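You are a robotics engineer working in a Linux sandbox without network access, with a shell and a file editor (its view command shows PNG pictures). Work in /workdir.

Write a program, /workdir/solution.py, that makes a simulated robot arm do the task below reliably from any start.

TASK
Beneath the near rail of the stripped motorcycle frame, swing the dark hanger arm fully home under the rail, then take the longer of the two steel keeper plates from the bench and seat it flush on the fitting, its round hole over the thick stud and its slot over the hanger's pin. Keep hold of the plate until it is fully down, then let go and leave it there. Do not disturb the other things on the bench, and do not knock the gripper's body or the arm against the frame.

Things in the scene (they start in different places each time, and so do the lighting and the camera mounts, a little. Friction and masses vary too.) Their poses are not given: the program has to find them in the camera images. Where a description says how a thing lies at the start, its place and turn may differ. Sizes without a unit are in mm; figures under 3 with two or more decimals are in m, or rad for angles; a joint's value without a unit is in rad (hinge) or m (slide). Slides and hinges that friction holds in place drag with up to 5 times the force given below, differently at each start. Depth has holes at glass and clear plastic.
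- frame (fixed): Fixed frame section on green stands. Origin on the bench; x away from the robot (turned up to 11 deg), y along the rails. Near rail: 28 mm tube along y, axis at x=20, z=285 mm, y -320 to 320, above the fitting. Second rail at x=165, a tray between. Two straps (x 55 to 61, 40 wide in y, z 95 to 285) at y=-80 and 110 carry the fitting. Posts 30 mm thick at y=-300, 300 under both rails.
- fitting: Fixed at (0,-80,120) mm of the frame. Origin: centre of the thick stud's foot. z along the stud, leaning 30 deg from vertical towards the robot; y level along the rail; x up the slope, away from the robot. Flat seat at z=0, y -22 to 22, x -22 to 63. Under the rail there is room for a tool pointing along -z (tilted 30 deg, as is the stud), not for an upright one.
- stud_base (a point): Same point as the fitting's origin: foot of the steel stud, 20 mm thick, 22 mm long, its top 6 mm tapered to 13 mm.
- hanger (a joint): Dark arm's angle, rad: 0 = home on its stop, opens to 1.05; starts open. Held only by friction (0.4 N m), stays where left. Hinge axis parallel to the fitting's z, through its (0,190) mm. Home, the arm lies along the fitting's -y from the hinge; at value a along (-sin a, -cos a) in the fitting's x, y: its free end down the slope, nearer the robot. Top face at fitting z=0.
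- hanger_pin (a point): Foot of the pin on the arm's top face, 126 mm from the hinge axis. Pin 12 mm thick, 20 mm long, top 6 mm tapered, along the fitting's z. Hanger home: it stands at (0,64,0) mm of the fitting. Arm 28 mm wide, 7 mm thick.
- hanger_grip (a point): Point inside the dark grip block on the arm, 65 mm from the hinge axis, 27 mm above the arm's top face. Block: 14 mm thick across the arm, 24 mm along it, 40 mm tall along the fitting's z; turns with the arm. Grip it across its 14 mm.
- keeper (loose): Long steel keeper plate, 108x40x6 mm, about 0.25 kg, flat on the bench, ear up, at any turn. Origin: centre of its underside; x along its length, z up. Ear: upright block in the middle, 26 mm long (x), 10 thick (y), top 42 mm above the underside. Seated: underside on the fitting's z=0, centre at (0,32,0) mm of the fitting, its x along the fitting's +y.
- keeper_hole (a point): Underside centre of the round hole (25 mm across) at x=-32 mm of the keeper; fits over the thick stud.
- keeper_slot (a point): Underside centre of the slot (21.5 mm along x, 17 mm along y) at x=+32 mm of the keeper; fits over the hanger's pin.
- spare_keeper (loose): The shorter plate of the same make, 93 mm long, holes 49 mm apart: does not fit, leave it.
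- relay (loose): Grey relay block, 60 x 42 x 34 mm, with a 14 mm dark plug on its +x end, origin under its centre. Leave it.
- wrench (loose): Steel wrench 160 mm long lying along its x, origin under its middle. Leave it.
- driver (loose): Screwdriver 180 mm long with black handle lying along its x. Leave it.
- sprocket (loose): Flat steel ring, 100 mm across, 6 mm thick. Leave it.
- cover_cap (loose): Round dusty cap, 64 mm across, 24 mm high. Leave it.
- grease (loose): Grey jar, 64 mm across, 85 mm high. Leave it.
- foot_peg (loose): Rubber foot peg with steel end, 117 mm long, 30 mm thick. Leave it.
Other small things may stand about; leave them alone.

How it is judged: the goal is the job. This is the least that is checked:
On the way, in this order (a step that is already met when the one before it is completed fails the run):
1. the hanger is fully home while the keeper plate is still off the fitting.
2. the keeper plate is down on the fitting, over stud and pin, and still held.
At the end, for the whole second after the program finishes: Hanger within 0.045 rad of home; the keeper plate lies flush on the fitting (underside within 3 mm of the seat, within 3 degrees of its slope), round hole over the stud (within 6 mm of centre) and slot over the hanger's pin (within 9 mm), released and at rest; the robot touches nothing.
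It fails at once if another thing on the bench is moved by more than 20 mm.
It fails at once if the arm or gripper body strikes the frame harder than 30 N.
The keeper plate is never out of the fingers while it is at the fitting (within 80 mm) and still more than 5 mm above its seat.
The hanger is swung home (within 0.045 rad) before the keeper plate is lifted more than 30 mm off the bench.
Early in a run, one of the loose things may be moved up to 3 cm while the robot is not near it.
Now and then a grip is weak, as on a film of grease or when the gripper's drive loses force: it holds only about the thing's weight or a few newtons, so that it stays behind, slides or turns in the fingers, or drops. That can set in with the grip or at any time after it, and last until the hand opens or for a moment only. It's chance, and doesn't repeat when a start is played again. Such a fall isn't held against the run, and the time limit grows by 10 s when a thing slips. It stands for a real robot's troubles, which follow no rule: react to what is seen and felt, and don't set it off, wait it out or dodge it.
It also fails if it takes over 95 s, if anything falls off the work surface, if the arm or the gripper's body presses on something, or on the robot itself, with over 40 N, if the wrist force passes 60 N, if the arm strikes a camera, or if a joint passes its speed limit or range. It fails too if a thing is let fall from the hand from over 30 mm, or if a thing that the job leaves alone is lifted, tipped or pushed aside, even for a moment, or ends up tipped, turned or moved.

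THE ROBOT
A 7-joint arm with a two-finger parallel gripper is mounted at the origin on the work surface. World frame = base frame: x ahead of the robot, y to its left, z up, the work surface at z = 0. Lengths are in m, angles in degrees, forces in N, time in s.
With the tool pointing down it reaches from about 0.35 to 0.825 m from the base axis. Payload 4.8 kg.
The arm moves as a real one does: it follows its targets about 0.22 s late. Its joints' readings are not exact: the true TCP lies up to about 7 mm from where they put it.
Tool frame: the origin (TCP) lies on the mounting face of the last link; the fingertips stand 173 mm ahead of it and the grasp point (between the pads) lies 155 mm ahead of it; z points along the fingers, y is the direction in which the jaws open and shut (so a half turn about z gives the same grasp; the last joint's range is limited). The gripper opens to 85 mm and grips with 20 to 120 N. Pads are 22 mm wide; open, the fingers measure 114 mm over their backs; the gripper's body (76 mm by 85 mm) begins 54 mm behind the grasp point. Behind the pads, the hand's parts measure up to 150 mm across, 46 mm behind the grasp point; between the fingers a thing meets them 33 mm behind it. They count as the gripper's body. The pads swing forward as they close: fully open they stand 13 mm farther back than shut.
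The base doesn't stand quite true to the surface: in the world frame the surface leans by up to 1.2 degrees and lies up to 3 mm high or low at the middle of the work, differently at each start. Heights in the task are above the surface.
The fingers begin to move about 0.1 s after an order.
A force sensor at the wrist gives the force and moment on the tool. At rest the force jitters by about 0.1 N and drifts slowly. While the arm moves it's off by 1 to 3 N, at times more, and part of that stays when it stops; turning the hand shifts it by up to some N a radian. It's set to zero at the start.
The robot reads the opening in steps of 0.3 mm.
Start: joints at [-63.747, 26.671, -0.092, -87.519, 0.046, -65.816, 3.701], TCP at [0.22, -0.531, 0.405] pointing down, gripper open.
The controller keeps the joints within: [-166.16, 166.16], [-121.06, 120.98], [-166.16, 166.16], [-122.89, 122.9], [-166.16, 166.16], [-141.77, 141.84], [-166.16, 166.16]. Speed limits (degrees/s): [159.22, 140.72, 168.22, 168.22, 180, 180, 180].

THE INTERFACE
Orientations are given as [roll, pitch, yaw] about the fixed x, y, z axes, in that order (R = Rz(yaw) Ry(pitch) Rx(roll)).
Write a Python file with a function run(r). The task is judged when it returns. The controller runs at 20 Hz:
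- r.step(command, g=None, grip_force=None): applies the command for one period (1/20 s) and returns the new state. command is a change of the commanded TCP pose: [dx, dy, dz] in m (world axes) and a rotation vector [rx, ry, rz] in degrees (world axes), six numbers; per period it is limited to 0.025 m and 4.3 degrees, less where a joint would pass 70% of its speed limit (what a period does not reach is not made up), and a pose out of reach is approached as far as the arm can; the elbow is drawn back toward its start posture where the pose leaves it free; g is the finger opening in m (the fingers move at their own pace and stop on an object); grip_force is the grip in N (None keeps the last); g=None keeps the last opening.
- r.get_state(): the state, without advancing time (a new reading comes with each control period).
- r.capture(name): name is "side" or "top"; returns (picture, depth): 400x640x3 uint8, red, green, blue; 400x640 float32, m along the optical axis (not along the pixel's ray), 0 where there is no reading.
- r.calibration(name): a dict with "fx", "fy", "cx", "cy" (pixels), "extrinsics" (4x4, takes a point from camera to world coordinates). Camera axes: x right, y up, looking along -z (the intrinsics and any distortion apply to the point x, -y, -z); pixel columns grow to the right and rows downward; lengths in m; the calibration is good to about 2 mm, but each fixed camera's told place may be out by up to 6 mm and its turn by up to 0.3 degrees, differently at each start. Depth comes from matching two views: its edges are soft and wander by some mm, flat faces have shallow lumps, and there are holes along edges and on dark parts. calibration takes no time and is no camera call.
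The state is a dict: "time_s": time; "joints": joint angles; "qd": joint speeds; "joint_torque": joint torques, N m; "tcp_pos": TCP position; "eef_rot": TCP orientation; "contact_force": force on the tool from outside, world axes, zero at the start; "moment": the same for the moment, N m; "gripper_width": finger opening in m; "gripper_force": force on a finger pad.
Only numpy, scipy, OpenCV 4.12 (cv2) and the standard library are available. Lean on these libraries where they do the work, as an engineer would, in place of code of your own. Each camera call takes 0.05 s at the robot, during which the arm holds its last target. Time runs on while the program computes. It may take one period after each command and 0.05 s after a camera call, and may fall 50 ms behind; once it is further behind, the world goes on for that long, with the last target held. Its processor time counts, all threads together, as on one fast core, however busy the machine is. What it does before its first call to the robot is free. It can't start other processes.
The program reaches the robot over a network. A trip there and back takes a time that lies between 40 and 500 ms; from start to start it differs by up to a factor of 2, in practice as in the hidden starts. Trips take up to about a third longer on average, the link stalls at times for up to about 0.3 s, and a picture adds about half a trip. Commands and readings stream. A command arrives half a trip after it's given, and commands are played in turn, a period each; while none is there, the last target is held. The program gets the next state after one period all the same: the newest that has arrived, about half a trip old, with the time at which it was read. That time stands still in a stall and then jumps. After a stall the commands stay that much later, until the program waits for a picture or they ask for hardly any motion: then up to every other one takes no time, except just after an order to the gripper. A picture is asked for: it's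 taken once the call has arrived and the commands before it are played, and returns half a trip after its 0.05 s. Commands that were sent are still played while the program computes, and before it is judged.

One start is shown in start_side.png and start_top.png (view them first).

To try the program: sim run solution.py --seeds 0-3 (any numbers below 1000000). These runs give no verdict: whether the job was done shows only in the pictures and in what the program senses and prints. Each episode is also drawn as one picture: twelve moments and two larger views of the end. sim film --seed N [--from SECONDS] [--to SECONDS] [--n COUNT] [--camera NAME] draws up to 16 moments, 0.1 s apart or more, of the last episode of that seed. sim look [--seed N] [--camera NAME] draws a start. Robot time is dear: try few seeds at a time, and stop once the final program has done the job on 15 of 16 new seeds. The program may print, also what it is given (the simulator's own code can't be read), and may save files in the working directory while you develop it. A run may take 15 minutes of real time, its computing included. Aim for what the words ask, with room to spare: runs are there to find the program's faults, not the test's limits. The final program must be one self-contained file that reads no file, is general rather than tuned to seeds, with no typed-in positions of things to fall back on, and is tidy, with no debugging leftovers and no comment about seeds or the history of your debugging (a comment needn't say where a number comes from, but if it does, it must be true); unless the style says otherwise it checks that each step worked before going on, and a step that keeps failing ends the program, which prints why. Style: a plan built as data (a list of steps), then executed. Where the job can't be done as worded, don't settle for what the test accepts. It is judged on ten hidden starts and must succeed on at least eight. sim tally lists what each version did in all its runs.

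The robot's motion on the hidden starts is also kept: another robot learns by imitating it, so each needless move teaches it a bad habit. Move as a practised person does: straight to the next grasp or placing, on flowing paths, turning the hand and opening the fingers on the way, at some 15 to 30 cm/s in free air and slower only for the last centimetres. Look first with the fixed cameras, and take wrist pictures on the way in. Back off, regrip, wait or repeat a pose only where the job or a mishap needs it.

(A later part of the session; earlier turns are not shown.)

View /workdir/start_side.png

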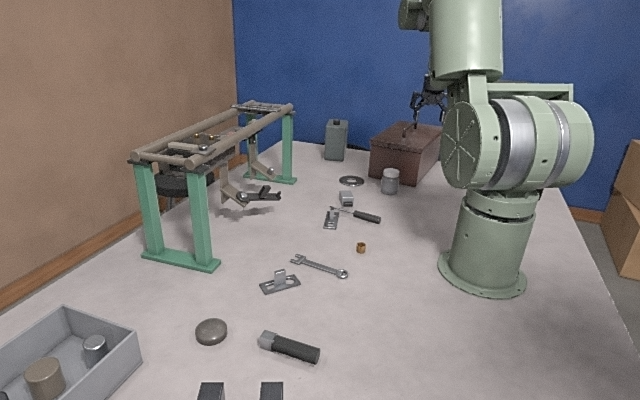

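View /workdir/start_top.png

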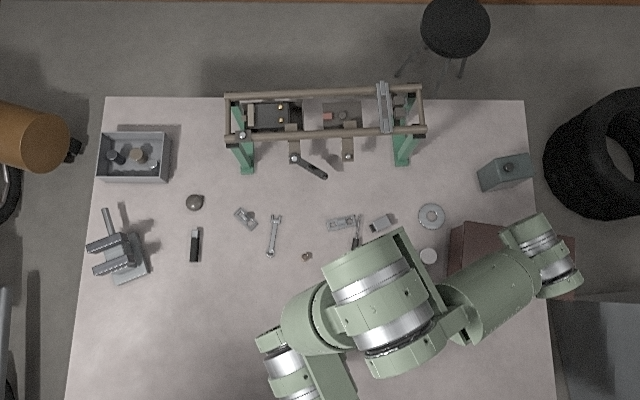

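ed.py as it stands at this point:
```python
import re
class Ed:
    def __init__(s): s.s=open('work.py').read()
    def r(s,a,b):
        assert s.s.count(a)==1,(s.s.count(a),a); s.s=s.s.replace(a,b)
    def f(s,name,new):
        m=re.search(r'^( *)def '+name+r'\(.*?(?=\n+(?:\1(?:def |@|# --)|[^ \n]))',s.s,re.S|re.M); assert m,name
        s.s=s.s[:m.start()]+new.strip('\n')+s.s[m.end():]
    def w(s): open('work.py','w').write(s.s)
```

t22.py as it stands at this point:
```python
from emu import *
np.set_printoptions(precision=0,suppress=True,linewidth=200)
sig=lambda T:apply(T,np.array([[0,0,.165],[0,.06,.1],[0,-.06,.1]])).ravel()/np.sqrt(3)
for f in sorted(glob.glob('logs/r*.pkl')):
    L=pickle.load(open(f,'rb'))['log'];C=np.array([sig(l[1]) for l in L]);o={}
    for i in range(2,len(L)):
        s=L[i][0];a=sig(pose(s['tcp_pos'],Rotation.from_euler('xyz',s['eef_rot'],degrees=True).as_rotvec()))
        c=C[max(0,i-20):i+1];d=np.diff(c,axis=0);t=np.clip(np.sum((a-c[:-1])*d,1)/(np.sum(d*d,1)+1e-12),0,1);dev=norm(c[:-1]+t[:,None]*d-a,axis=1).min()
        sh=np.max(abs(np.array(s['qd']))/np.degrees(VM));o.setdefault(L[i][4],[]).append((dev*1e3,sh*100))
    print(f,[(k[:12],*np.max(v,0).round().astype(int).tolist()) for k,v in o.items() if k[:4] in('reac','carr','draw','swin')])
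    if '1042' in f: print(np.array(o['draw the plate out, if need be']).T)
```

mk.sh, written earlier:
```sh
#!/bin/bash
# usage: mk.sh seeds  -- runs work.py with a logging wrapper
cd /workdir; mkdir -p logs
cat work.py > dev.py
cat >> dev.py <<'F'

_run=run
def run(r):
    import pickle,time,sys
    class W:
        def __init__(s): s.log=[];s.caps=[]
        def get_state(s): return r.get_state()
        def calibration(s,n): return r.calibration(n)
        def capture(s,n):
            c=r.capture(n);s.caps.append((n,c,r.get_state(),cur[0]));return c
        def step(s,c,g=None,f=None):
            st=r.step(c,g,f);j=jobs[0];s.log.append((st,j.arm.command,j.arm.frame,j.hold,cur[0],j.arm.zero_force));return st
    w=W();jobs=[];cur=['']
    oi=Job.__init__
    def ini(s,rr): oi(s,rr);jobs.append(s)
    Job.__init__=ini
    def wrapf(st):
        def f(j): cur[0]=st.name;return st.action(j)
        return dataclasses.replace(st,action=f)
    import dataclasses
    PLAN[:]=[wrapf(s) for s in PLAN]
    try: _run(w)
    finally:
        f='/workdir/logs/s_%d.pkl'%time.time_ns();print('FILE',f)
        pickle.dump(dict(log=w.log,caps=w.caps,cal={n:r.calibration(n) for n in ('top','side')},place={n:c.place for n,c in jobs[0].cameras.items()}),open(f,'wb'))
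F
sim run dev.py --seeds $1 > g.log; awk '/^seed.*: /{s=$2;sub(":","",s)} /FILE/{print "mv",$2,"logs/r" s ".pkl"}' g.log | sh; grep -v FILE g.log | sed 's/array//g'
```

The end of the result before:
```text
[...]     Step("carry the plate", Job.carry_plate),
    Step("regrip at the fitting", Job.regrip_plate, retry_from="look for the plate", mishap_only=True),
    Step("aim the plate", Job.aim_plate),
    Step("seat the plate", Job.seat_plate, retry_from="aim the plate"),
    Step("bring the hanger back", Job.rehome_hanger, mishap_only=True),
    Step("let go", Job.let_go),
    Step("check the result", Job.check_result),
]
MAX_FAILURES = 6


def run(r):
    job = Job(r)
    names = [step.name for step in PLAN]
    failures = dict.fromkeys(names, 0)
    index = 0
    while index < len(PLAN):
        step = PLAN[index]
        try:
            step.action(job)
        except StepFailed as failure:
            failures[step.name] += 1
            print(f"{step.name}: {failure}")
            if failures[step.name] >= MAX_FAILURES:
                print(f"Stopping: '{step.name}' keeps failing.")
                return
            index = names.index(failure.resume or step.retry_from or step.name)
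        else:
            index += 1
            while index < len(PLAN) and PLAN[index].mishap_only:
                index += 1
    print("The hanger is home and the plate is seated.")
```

```bash
cd /workdir && cat > a9.py <<'F'
from ed import *
e=Ed()
e.r("""        leave = [(shifted(backed_off(start, 0.01), 0.005 * Z), NEAR_SPEED), (shifted(backed_off(start, 0.06), 0.005 * Z), 0.18)]
""","""        raised = shifted(start, 0.005 * Z)
        leave = [(backed_off(raised, 0.01), NEAR_SPEED), (backed_off(raised, 0.06), 0.18)]
""")
e.r("self.link_error = 6 * MM     # to be expected between the cameras and the arm's readings","self.link_error = 6 * MM  # to be expected between the cameras and the arm's readings")
e.r("""# The arm is stiff, so the pads must be able to slip before the wrist is overloaded: the block is held
# snugly by the fingers' position, without a squeeze, and the plate with the lightest grip.""","""# The arm is stiff, so a hard grip on something that cannot give way would overload the wrist: the block is
# held snugly by the fingers' position, without a squeeze, and the plate with the lightest grip.""")
e.r("    def survey(self):\n","    def survey(self):\n        \"\"\"Find the frame, the hanger and the plates before moving.\"\"\"\n")
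e.w()
F
python3 a9.py; echo 'CAREFUL_TURN_SPEED=TURN_SPEED' > inj.py; ./mk.sh 29 inj.py | grep -v 'drawn\|printed'; OMP_NUM_THREADS=1 python3 t22.py 2>&1 | grep 'r29'
```

```text
seed 29: ran (26.46 s, 0.78 s of it while the program computed)
  peaks (forces smoothed over 0.04 s; joint_speed as a share of its limit): {'wrist_N': 30.78, 'joint_speed': 0.69}
    [0.00] survey the bench
    frame [ 0.584 -0.001 -0.005] hanger 0.516
    plates [(([-14.5,  98.1,  23.4]), 114, -38), (([-229.8,  199.6,  162.3]), -472, 27)]
    [0.97] reach the hanger
    [4.53] grip the hanger
    hand [-0.4  5.1 -4.8] [0.67 0.8 ] 115
    [5.42] swing the hanger home
    swing 0.011 -0.055 17.8 13.2 8 True
    [8.82] check the hanger
    hand [0.6 0.8 0.3] [0.43 0.9 ] 107
    hanger -0.001
    plates [(([-27.6, 127.6,  23. ]), 220, -65), (([-229.8,  199.6,  162.3]), -472, 27)]
    [9.42] draw the plate out, if need be
    grasp 2 -35.0 0.0 0.007
    [9.42] reach the plate
    grasp 2 -35.0 0.0 0.007
    rejoin 25 46
    [13.18] grip the plate
    [13.68] carry the plate
    rejoin 15 52
    [20.88] aim the plate
    hand [ 1.1 -1.5  1. ] [0.76 0.  ] 60
    held [ 1.   0.5 -0.5] [-0.  -0.   3.3] 0.67
    [21.17] seat the plate
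    seat 1.7 [-0.2 -0.6  0. ] [ 6.8 -7.1 21.5]
    [23.42] let go
    [24.66] check the result
    end 0.007
    The hanger is home and the plate is seated.
1 run
logs/r29.pkl [('reach the ha', 7, 63), ('swing the ha', 4, 14), ('reach the pl', 7, 67), ('carry the pl', 11, 68)]
```

```bash
cd /workdir && grep -v '#DBG' work.py > solution.py && sim run solution.py --seeds 100-107
```

```text
seed 100: ran (21.21 s, 0.68 s of it while the program computed)
  peaks (forces smoothed over 0.04 s; joint_speed as a share of its limit): {'wrist_N': 29.54, 'joint_speed': 0.54}
  printed:
    The hanger is home and the plate is seated.
seed 101: ran (22.06 s, 0.74 s of it while the program computed)
  peaks (forces smoothed over 0.04 s; joint_speed as a share of its limit): {'wrist_N': 25.02, 'joint_speed': 0.43}
  printed:
    The hanger is home and the plate is seated.
seed 102: ran (24.77 s, 0.78 s of it while the program computed)
  peaks (forces smoothed over 0.04 s; joint_speed as a share of its limit): {'wrist_N': 25.26, 'joint_speed': 0.48}
  printed:
    The hanger is home and the plate is seated.
seed 103: ran (23.9 s, 0.67 s of it while the program computed)
  peaks (forces smoothed over 0.04 s; joint_speed as a share of its limit): {'wrist_N': 23.27, 'joint_speed': 0.58}
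  printed:
    The hanger is home and the plate is seated.
seed 104: ran (20.25 s, 0.77 s of it while the program computed)
  peaks (forces smoothed over 0.04 s; joint_speed as a share of its limit): {'wrist_N': 26.85, 'joint_speed': 0.36}
  printed:
    The hanger is home and the plate is seated.
seed 105: ran (23.24 s, 0.87 s of it while the program computed)
  peaks (forces smoothed over 0.04 s; joint_speed as a share of its limit): {'wrist_N': 26.54, 'joint_speed': 0.57}
  printed:
    The hanger is home and the plate is seated.
seed 106: ran (23.18 s, 1.07 s of it while the program computed)
  peaks (forces smoothed over 0.04 s; joint_speed as a share of its limit): {'wrist_N': 24.08, 'joint_speed': 0.33}
  printed:
    The hanger is home and the plate is seated.
seed 107: ran (22.42 s, 1.23 s of it while the program computed)
  peaks (forces smoothed over 0.04 s; joint_speed as a share of its limit): {'wrist_N': 27.88, 'joint_speed': 0.59}
  printed:
    The hanger is home and the plate is seated.
seed 100 drawn, picture: /workdir/pics/film_80_100.png
seed 101 drawn, picture: /workdir/pics/film_80_101.png
seed 102 drawn, picture: /workdir/pics/film_80_102.png
seed 103 drawn, picture: /workdir/pics/film_80_103.png
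seed 104 drawn, picture: /workdir/pics/film_80_104.png
seed 105 drawn, picture: /workdir/pics/film_80_105.png
seed 106 drawn, picture: /workdir/pics/film_80_106.png
seed 107 drawn, picture: /workdir/pics/film_80_107.png
8 run
```

```bash
cd /workdir && sim run solution.py --seeds 108-115 | grep -v drawn; sim tally | tail -2; ls pics | grep '_1[01][0-9].png'
```

View /workdir/pics/film_80_102.png

```text
seed 108: ran (25.62 s, 0.9 s of it while the program computed)
  peaks (forces smoothed over 0.04 s; joint_speed as a share of its limit): {'wrist_N': 25.59, 'joint_speed': 0.65}
  printed:
    The hanger is home and the plate is seated.
seed 109: ran (22.3 s, 0.77 s of it while the program computed)
  peaks (forces smoothed over 0.04 s; joint_speed as a share of its limit): {'wrist_N': 27.57, 'joint_speed': 0.36}
  printed:
    The hanger is home and the plate is seated.
seed 110: ran (21.75 s, 0.95 s of it while the program computed)
  peaks (forces smoothed over 0.04 s; joint_speed as a share of its limit): {'wrist_N': 22.03, 'joint_speed': 0.41}
  printed:
    The hanger is home and the plate is seated.
seed 111: ran (19.42 s, 0.78 s of it while the program computed)
  peaks (forces smoothed over 0.04 s; joint_speed as a share of its limit): {'wrist_N': 24.19, 'joint_speed': 0.46}
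  printed:
    The hanger is home and the plate is seated.
seed 112: ran (24.89 s, 0.57 s of it while the program computed)
  peaks (forces smoothed over 0.04 s; joint_speed as a share of its limit): {'wrist_N': 32.69, 'joint_speed': 0.65}
  printed:
    The hanger is home and the plate is seated.
seed 113: ran (22.59 s, 0.97 s of it while the program computed)
  peaks (forces smoothed over 0.04 s; joint_speed as a share of its limit): {'wrist_N': 30.62, 'joint_speed': 0.53}
  printed:
    The hanger is home and the plate is seated.
seed 114: ran (21.02 s, 0.78 s of it while the program computed)
  peaks (forces smoothed over 0.04 s; joint_speed as a share of its limit): {'wrist_N': 25.1, 'joint_speed': 0.58}
  printed:
    The hanger is home and the plate is seated.
seed 115: ran (22.83 s, 0.96 s of it while the program computed)
  peaks (forces smoothed over 0.04 s; joint_speed as a share of its limit): {'wrist_N': 31.73, 'joint_speed': 0.63}
  printed:
    The hanger is home and the plate is seated.
8 run
version 21, dev.py: 1 runs, on seeds 29; peak wrist force 31 N, highest fall 0 mm, largest shift of a thing to be left alone 0 mm
version 22, solution.py as it stands: 16 runs, on seeds 100-115; peak wrist force 33 N, highest fall 0 mm, largest shift of a thing to be left alone 0 mm
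film_80_100.png
film_80_101.png
film_80_102.png
film_80_103.png
film_80_104.png
film_80_105.png
film_80_106.png
film_80_107.png
film_88_108.png
film_88_109.png
film_88_110.png
film_88_111.png
film_88_112.png
film_88_113.png
film_88_114.png
film_88_115.png
```

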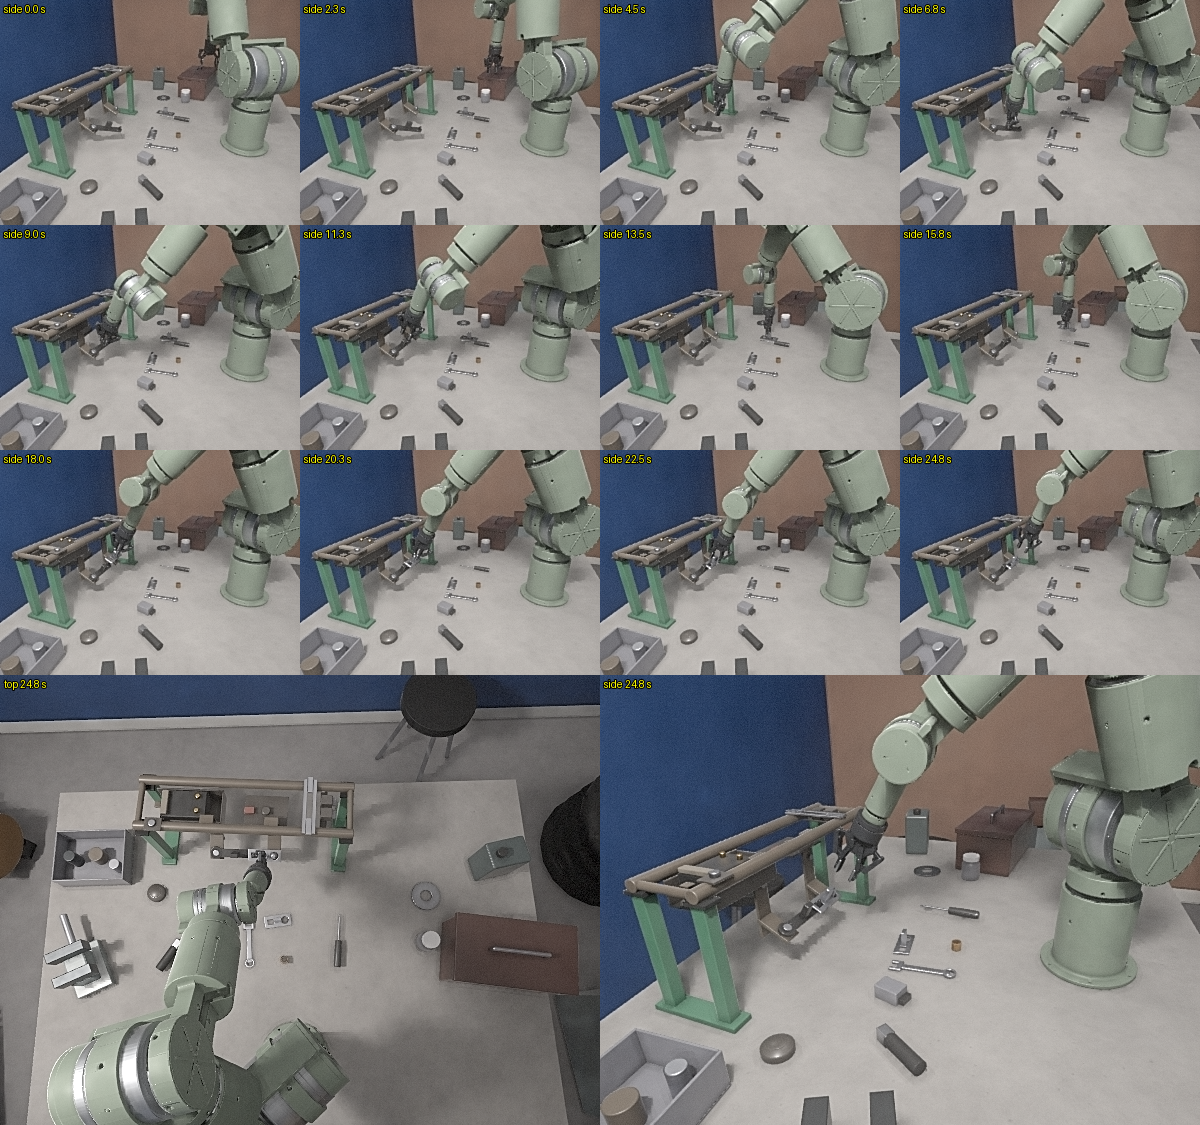

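```bash
cd /workdir && python3 - <<'F'
import cv2,glob,numpy as np
T=[]
for s in range(100,116):
    a=cv2.imread(glob.glob(f'pics/film_8*_{s}.png')[0]);sd=a[790:1000,710:930];tp=a[790:1000,150:370]
    t=np.hstack([tp,sd]);t=(t*(150/np.percentile(t,70))).clip(0,255).astype('u1');t=cv2.resize(t,None,fx=1.9,fy=1.9,interpolation=cv2.INTER_CUBIC);cv2.putText(t,str(s),(4,20),0,.7,(0,255,255),2);T.append(t)
for k in (0,1): cv2.imwrite(f'pics/end{k}.png',np.vstack([np.hstack(T[8*k+i:8*k+i+2]) for i in range(0,8,2)]))
F
grep -n -i 'dbg\|seed\|debug\|open(' solution.py; wc -l solution.py; sim tally
```

View /workdir/pics/end0.png

View /workdir/pics/end1.png

```text
1410 solution.py
versions 1-10: 54 runs
version 11, dev.py: 4 runs, on seeds 12,14,20,29; peak wrist force 52 N, highest fall 0 mm, largest shift of a thing to be left alone 0 mm
version 12, dev.py: 4 runs, on seeds 40-43; peak wrist force 29 N, highest fall 0 mm, largest shift of a thing to be left alone 0 mm
version 13, dev.py: 2 runs, on seeds 6,42; peak wrist force 96 N, highest fall 0 mm, largest shift of a thing to be left alone 0 mm
version 14, dev.py: 1 runs, on seeds 42; peak wrist force 27 N, highest fall 0 mm, largest shift of a thing to be left alone 0 mm
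version 15, dev.py: 1 runs, on seeds 44; peak wrist force 70 N, highest fall 64 mm, largest shift of a thing to be left alone 0 mm
version 16, dev.py: 1 runs, on seeds 45; peak wrist force 33 N, highest fall 7 mm, largest shift of a thing to be left alone 0 mm
version 17, dev.py: 1 runs, on seeds 44; peak wrist force 33 N, highest fall 45 mm, largest shift of a thing to be left alone 0 mm
version 18, dev.py: 1 runs, on seeds 45; peak wrist force 47 N, highest fall 2 mm, largest shift of a thing to be left alone 0 mm
version 19, dev.py: 1 runs, on seeds 46; peak wrist force 32 N, highest fall 22 mm, largest shift of a thing to be left alone 0 mm
version 20, dev.py: 1 runs, on seeds 44; peak wrist force 34 N, highest fall 0 mm, largest shift of a thing to be left alone 0 mm
version 21, dev.py: 1 runs, on seeds 29; peak wrist force 31 N, highest fall 0 mm, largest shift of a thing to be left alone 0 mm
version 22, solution.py as it stands: 16 runs, on seeds 100-115; peak wrist force 33 N, highest fall 0 mm, largest shift of a thing to be left alone 0 mm
```

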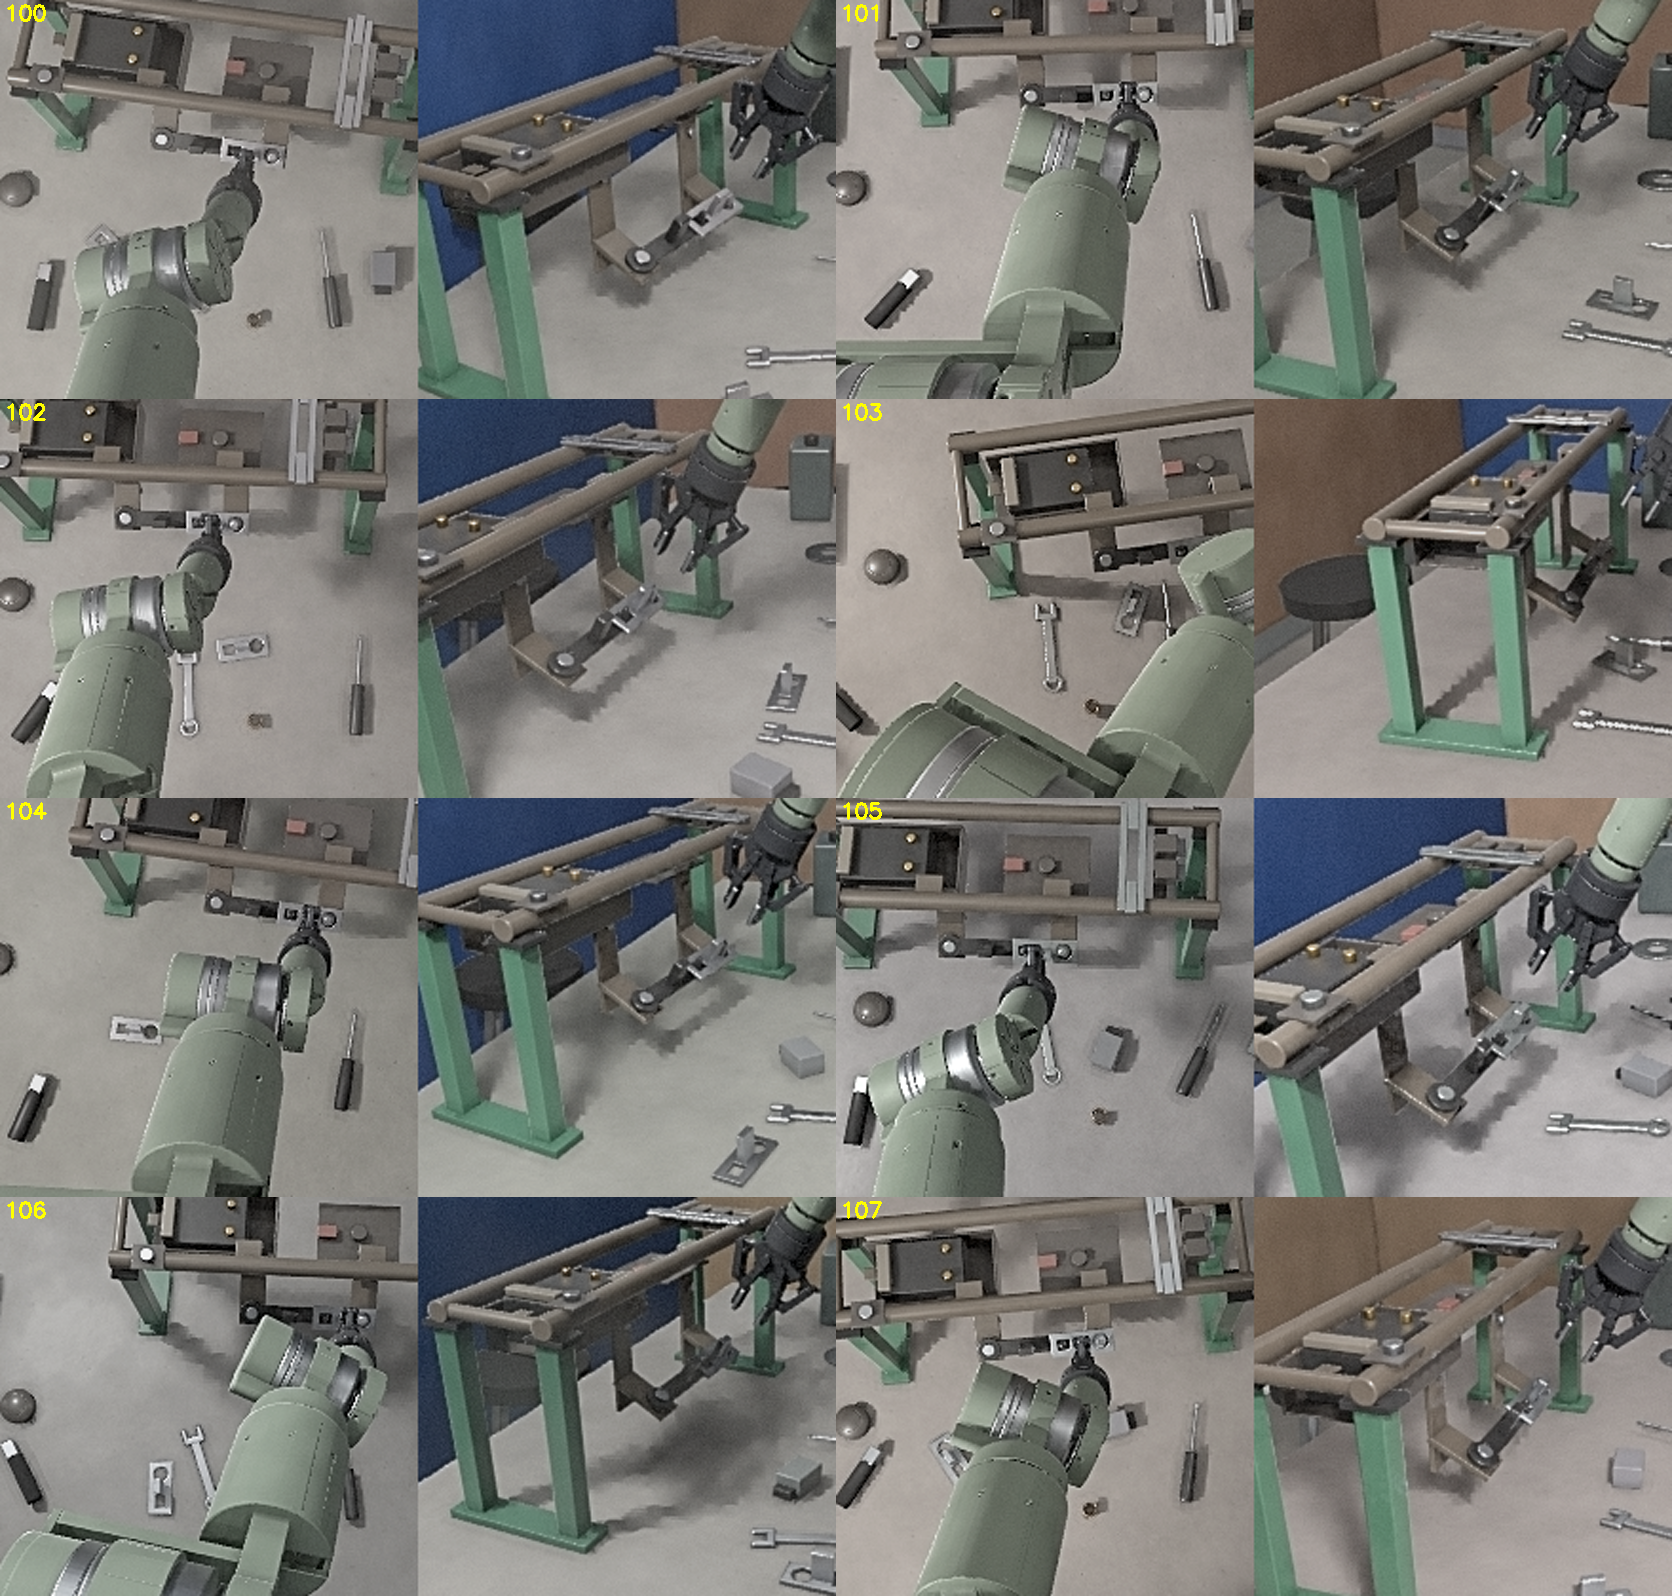

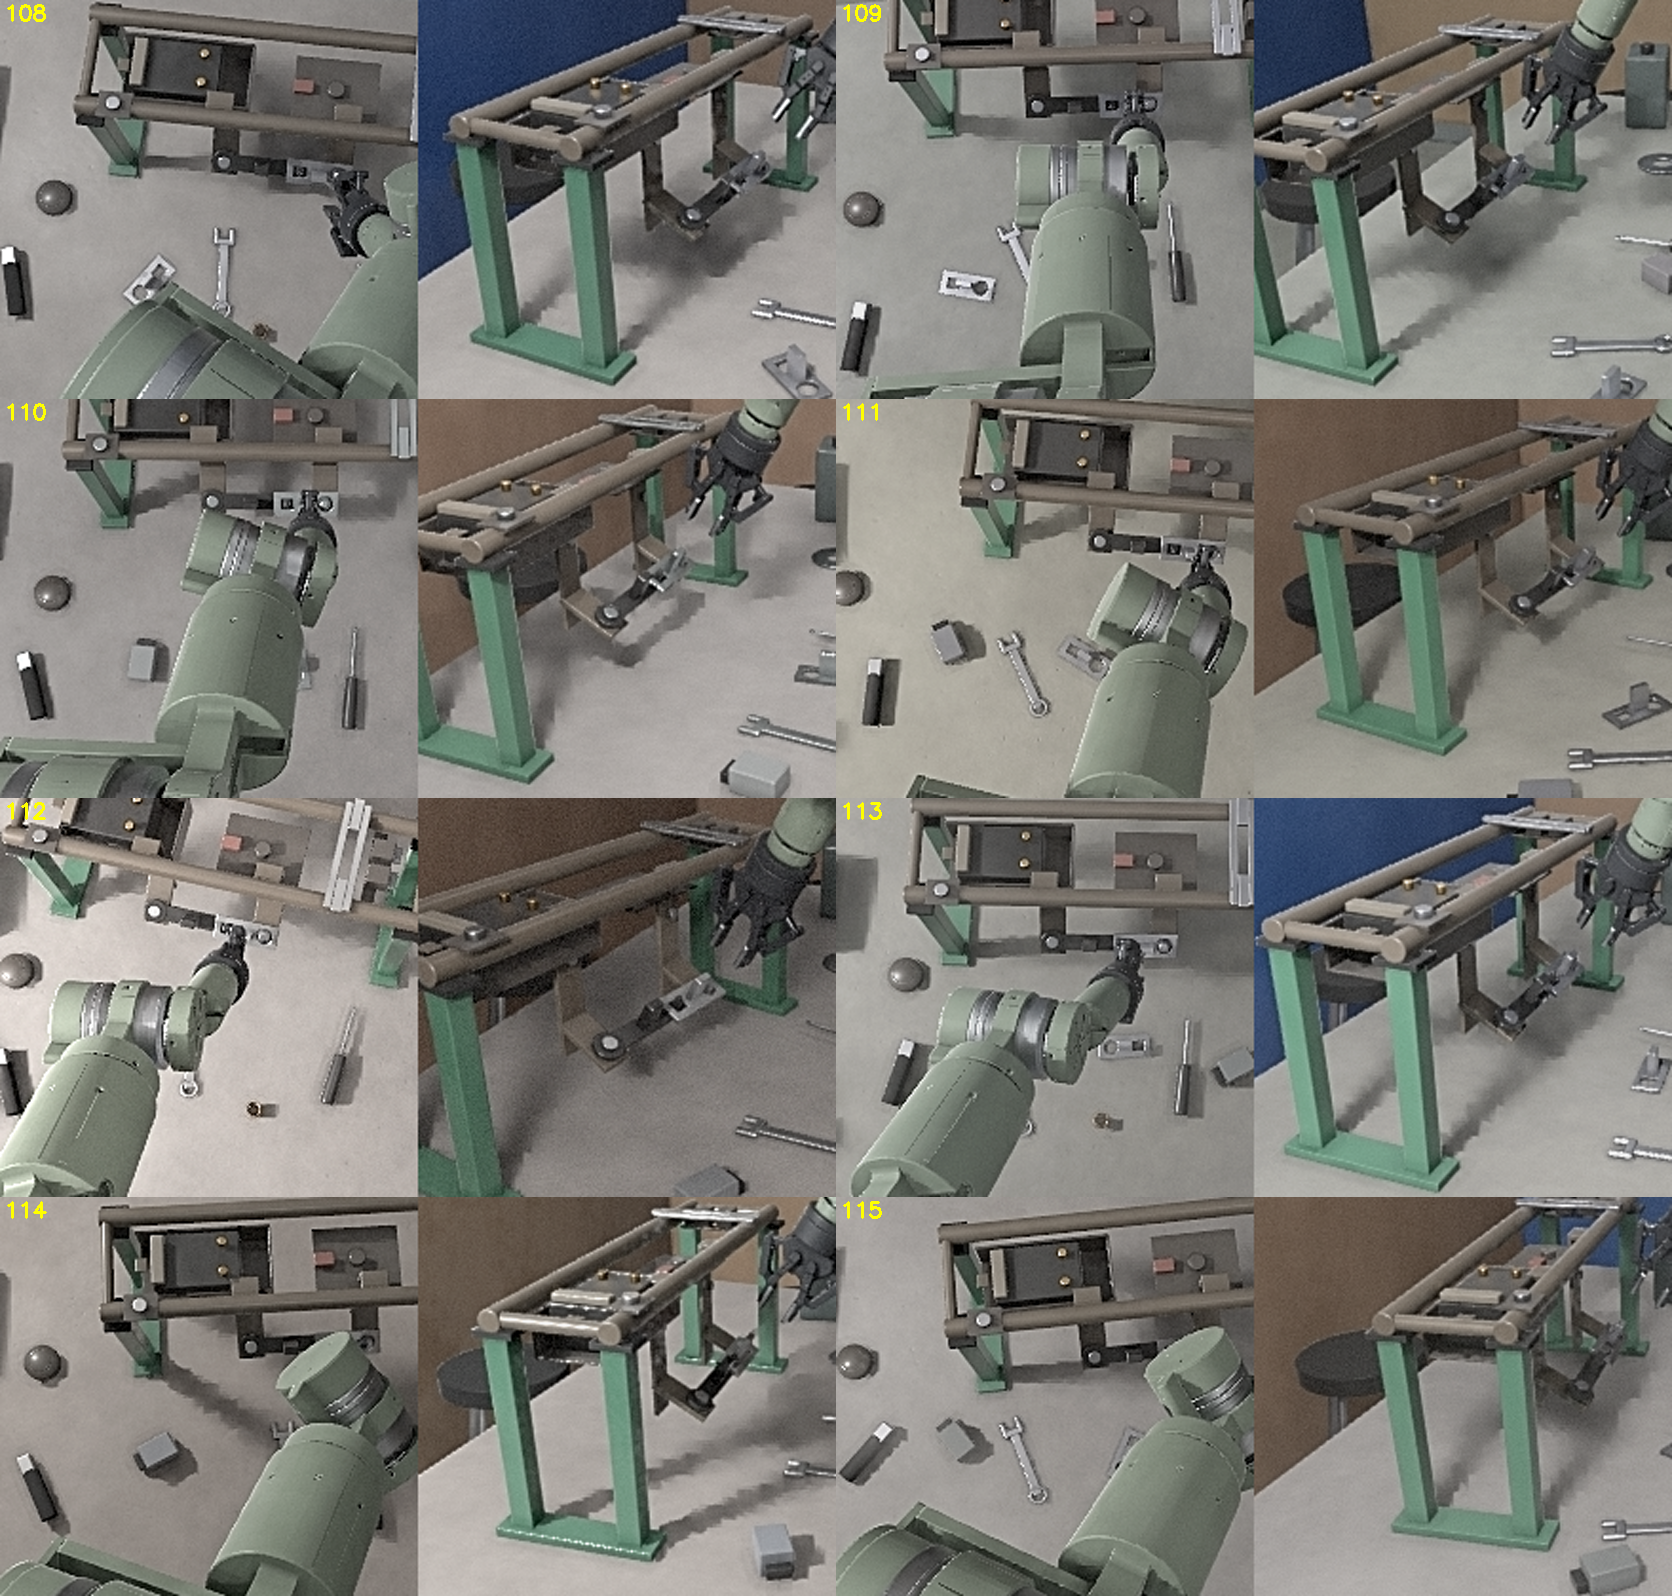

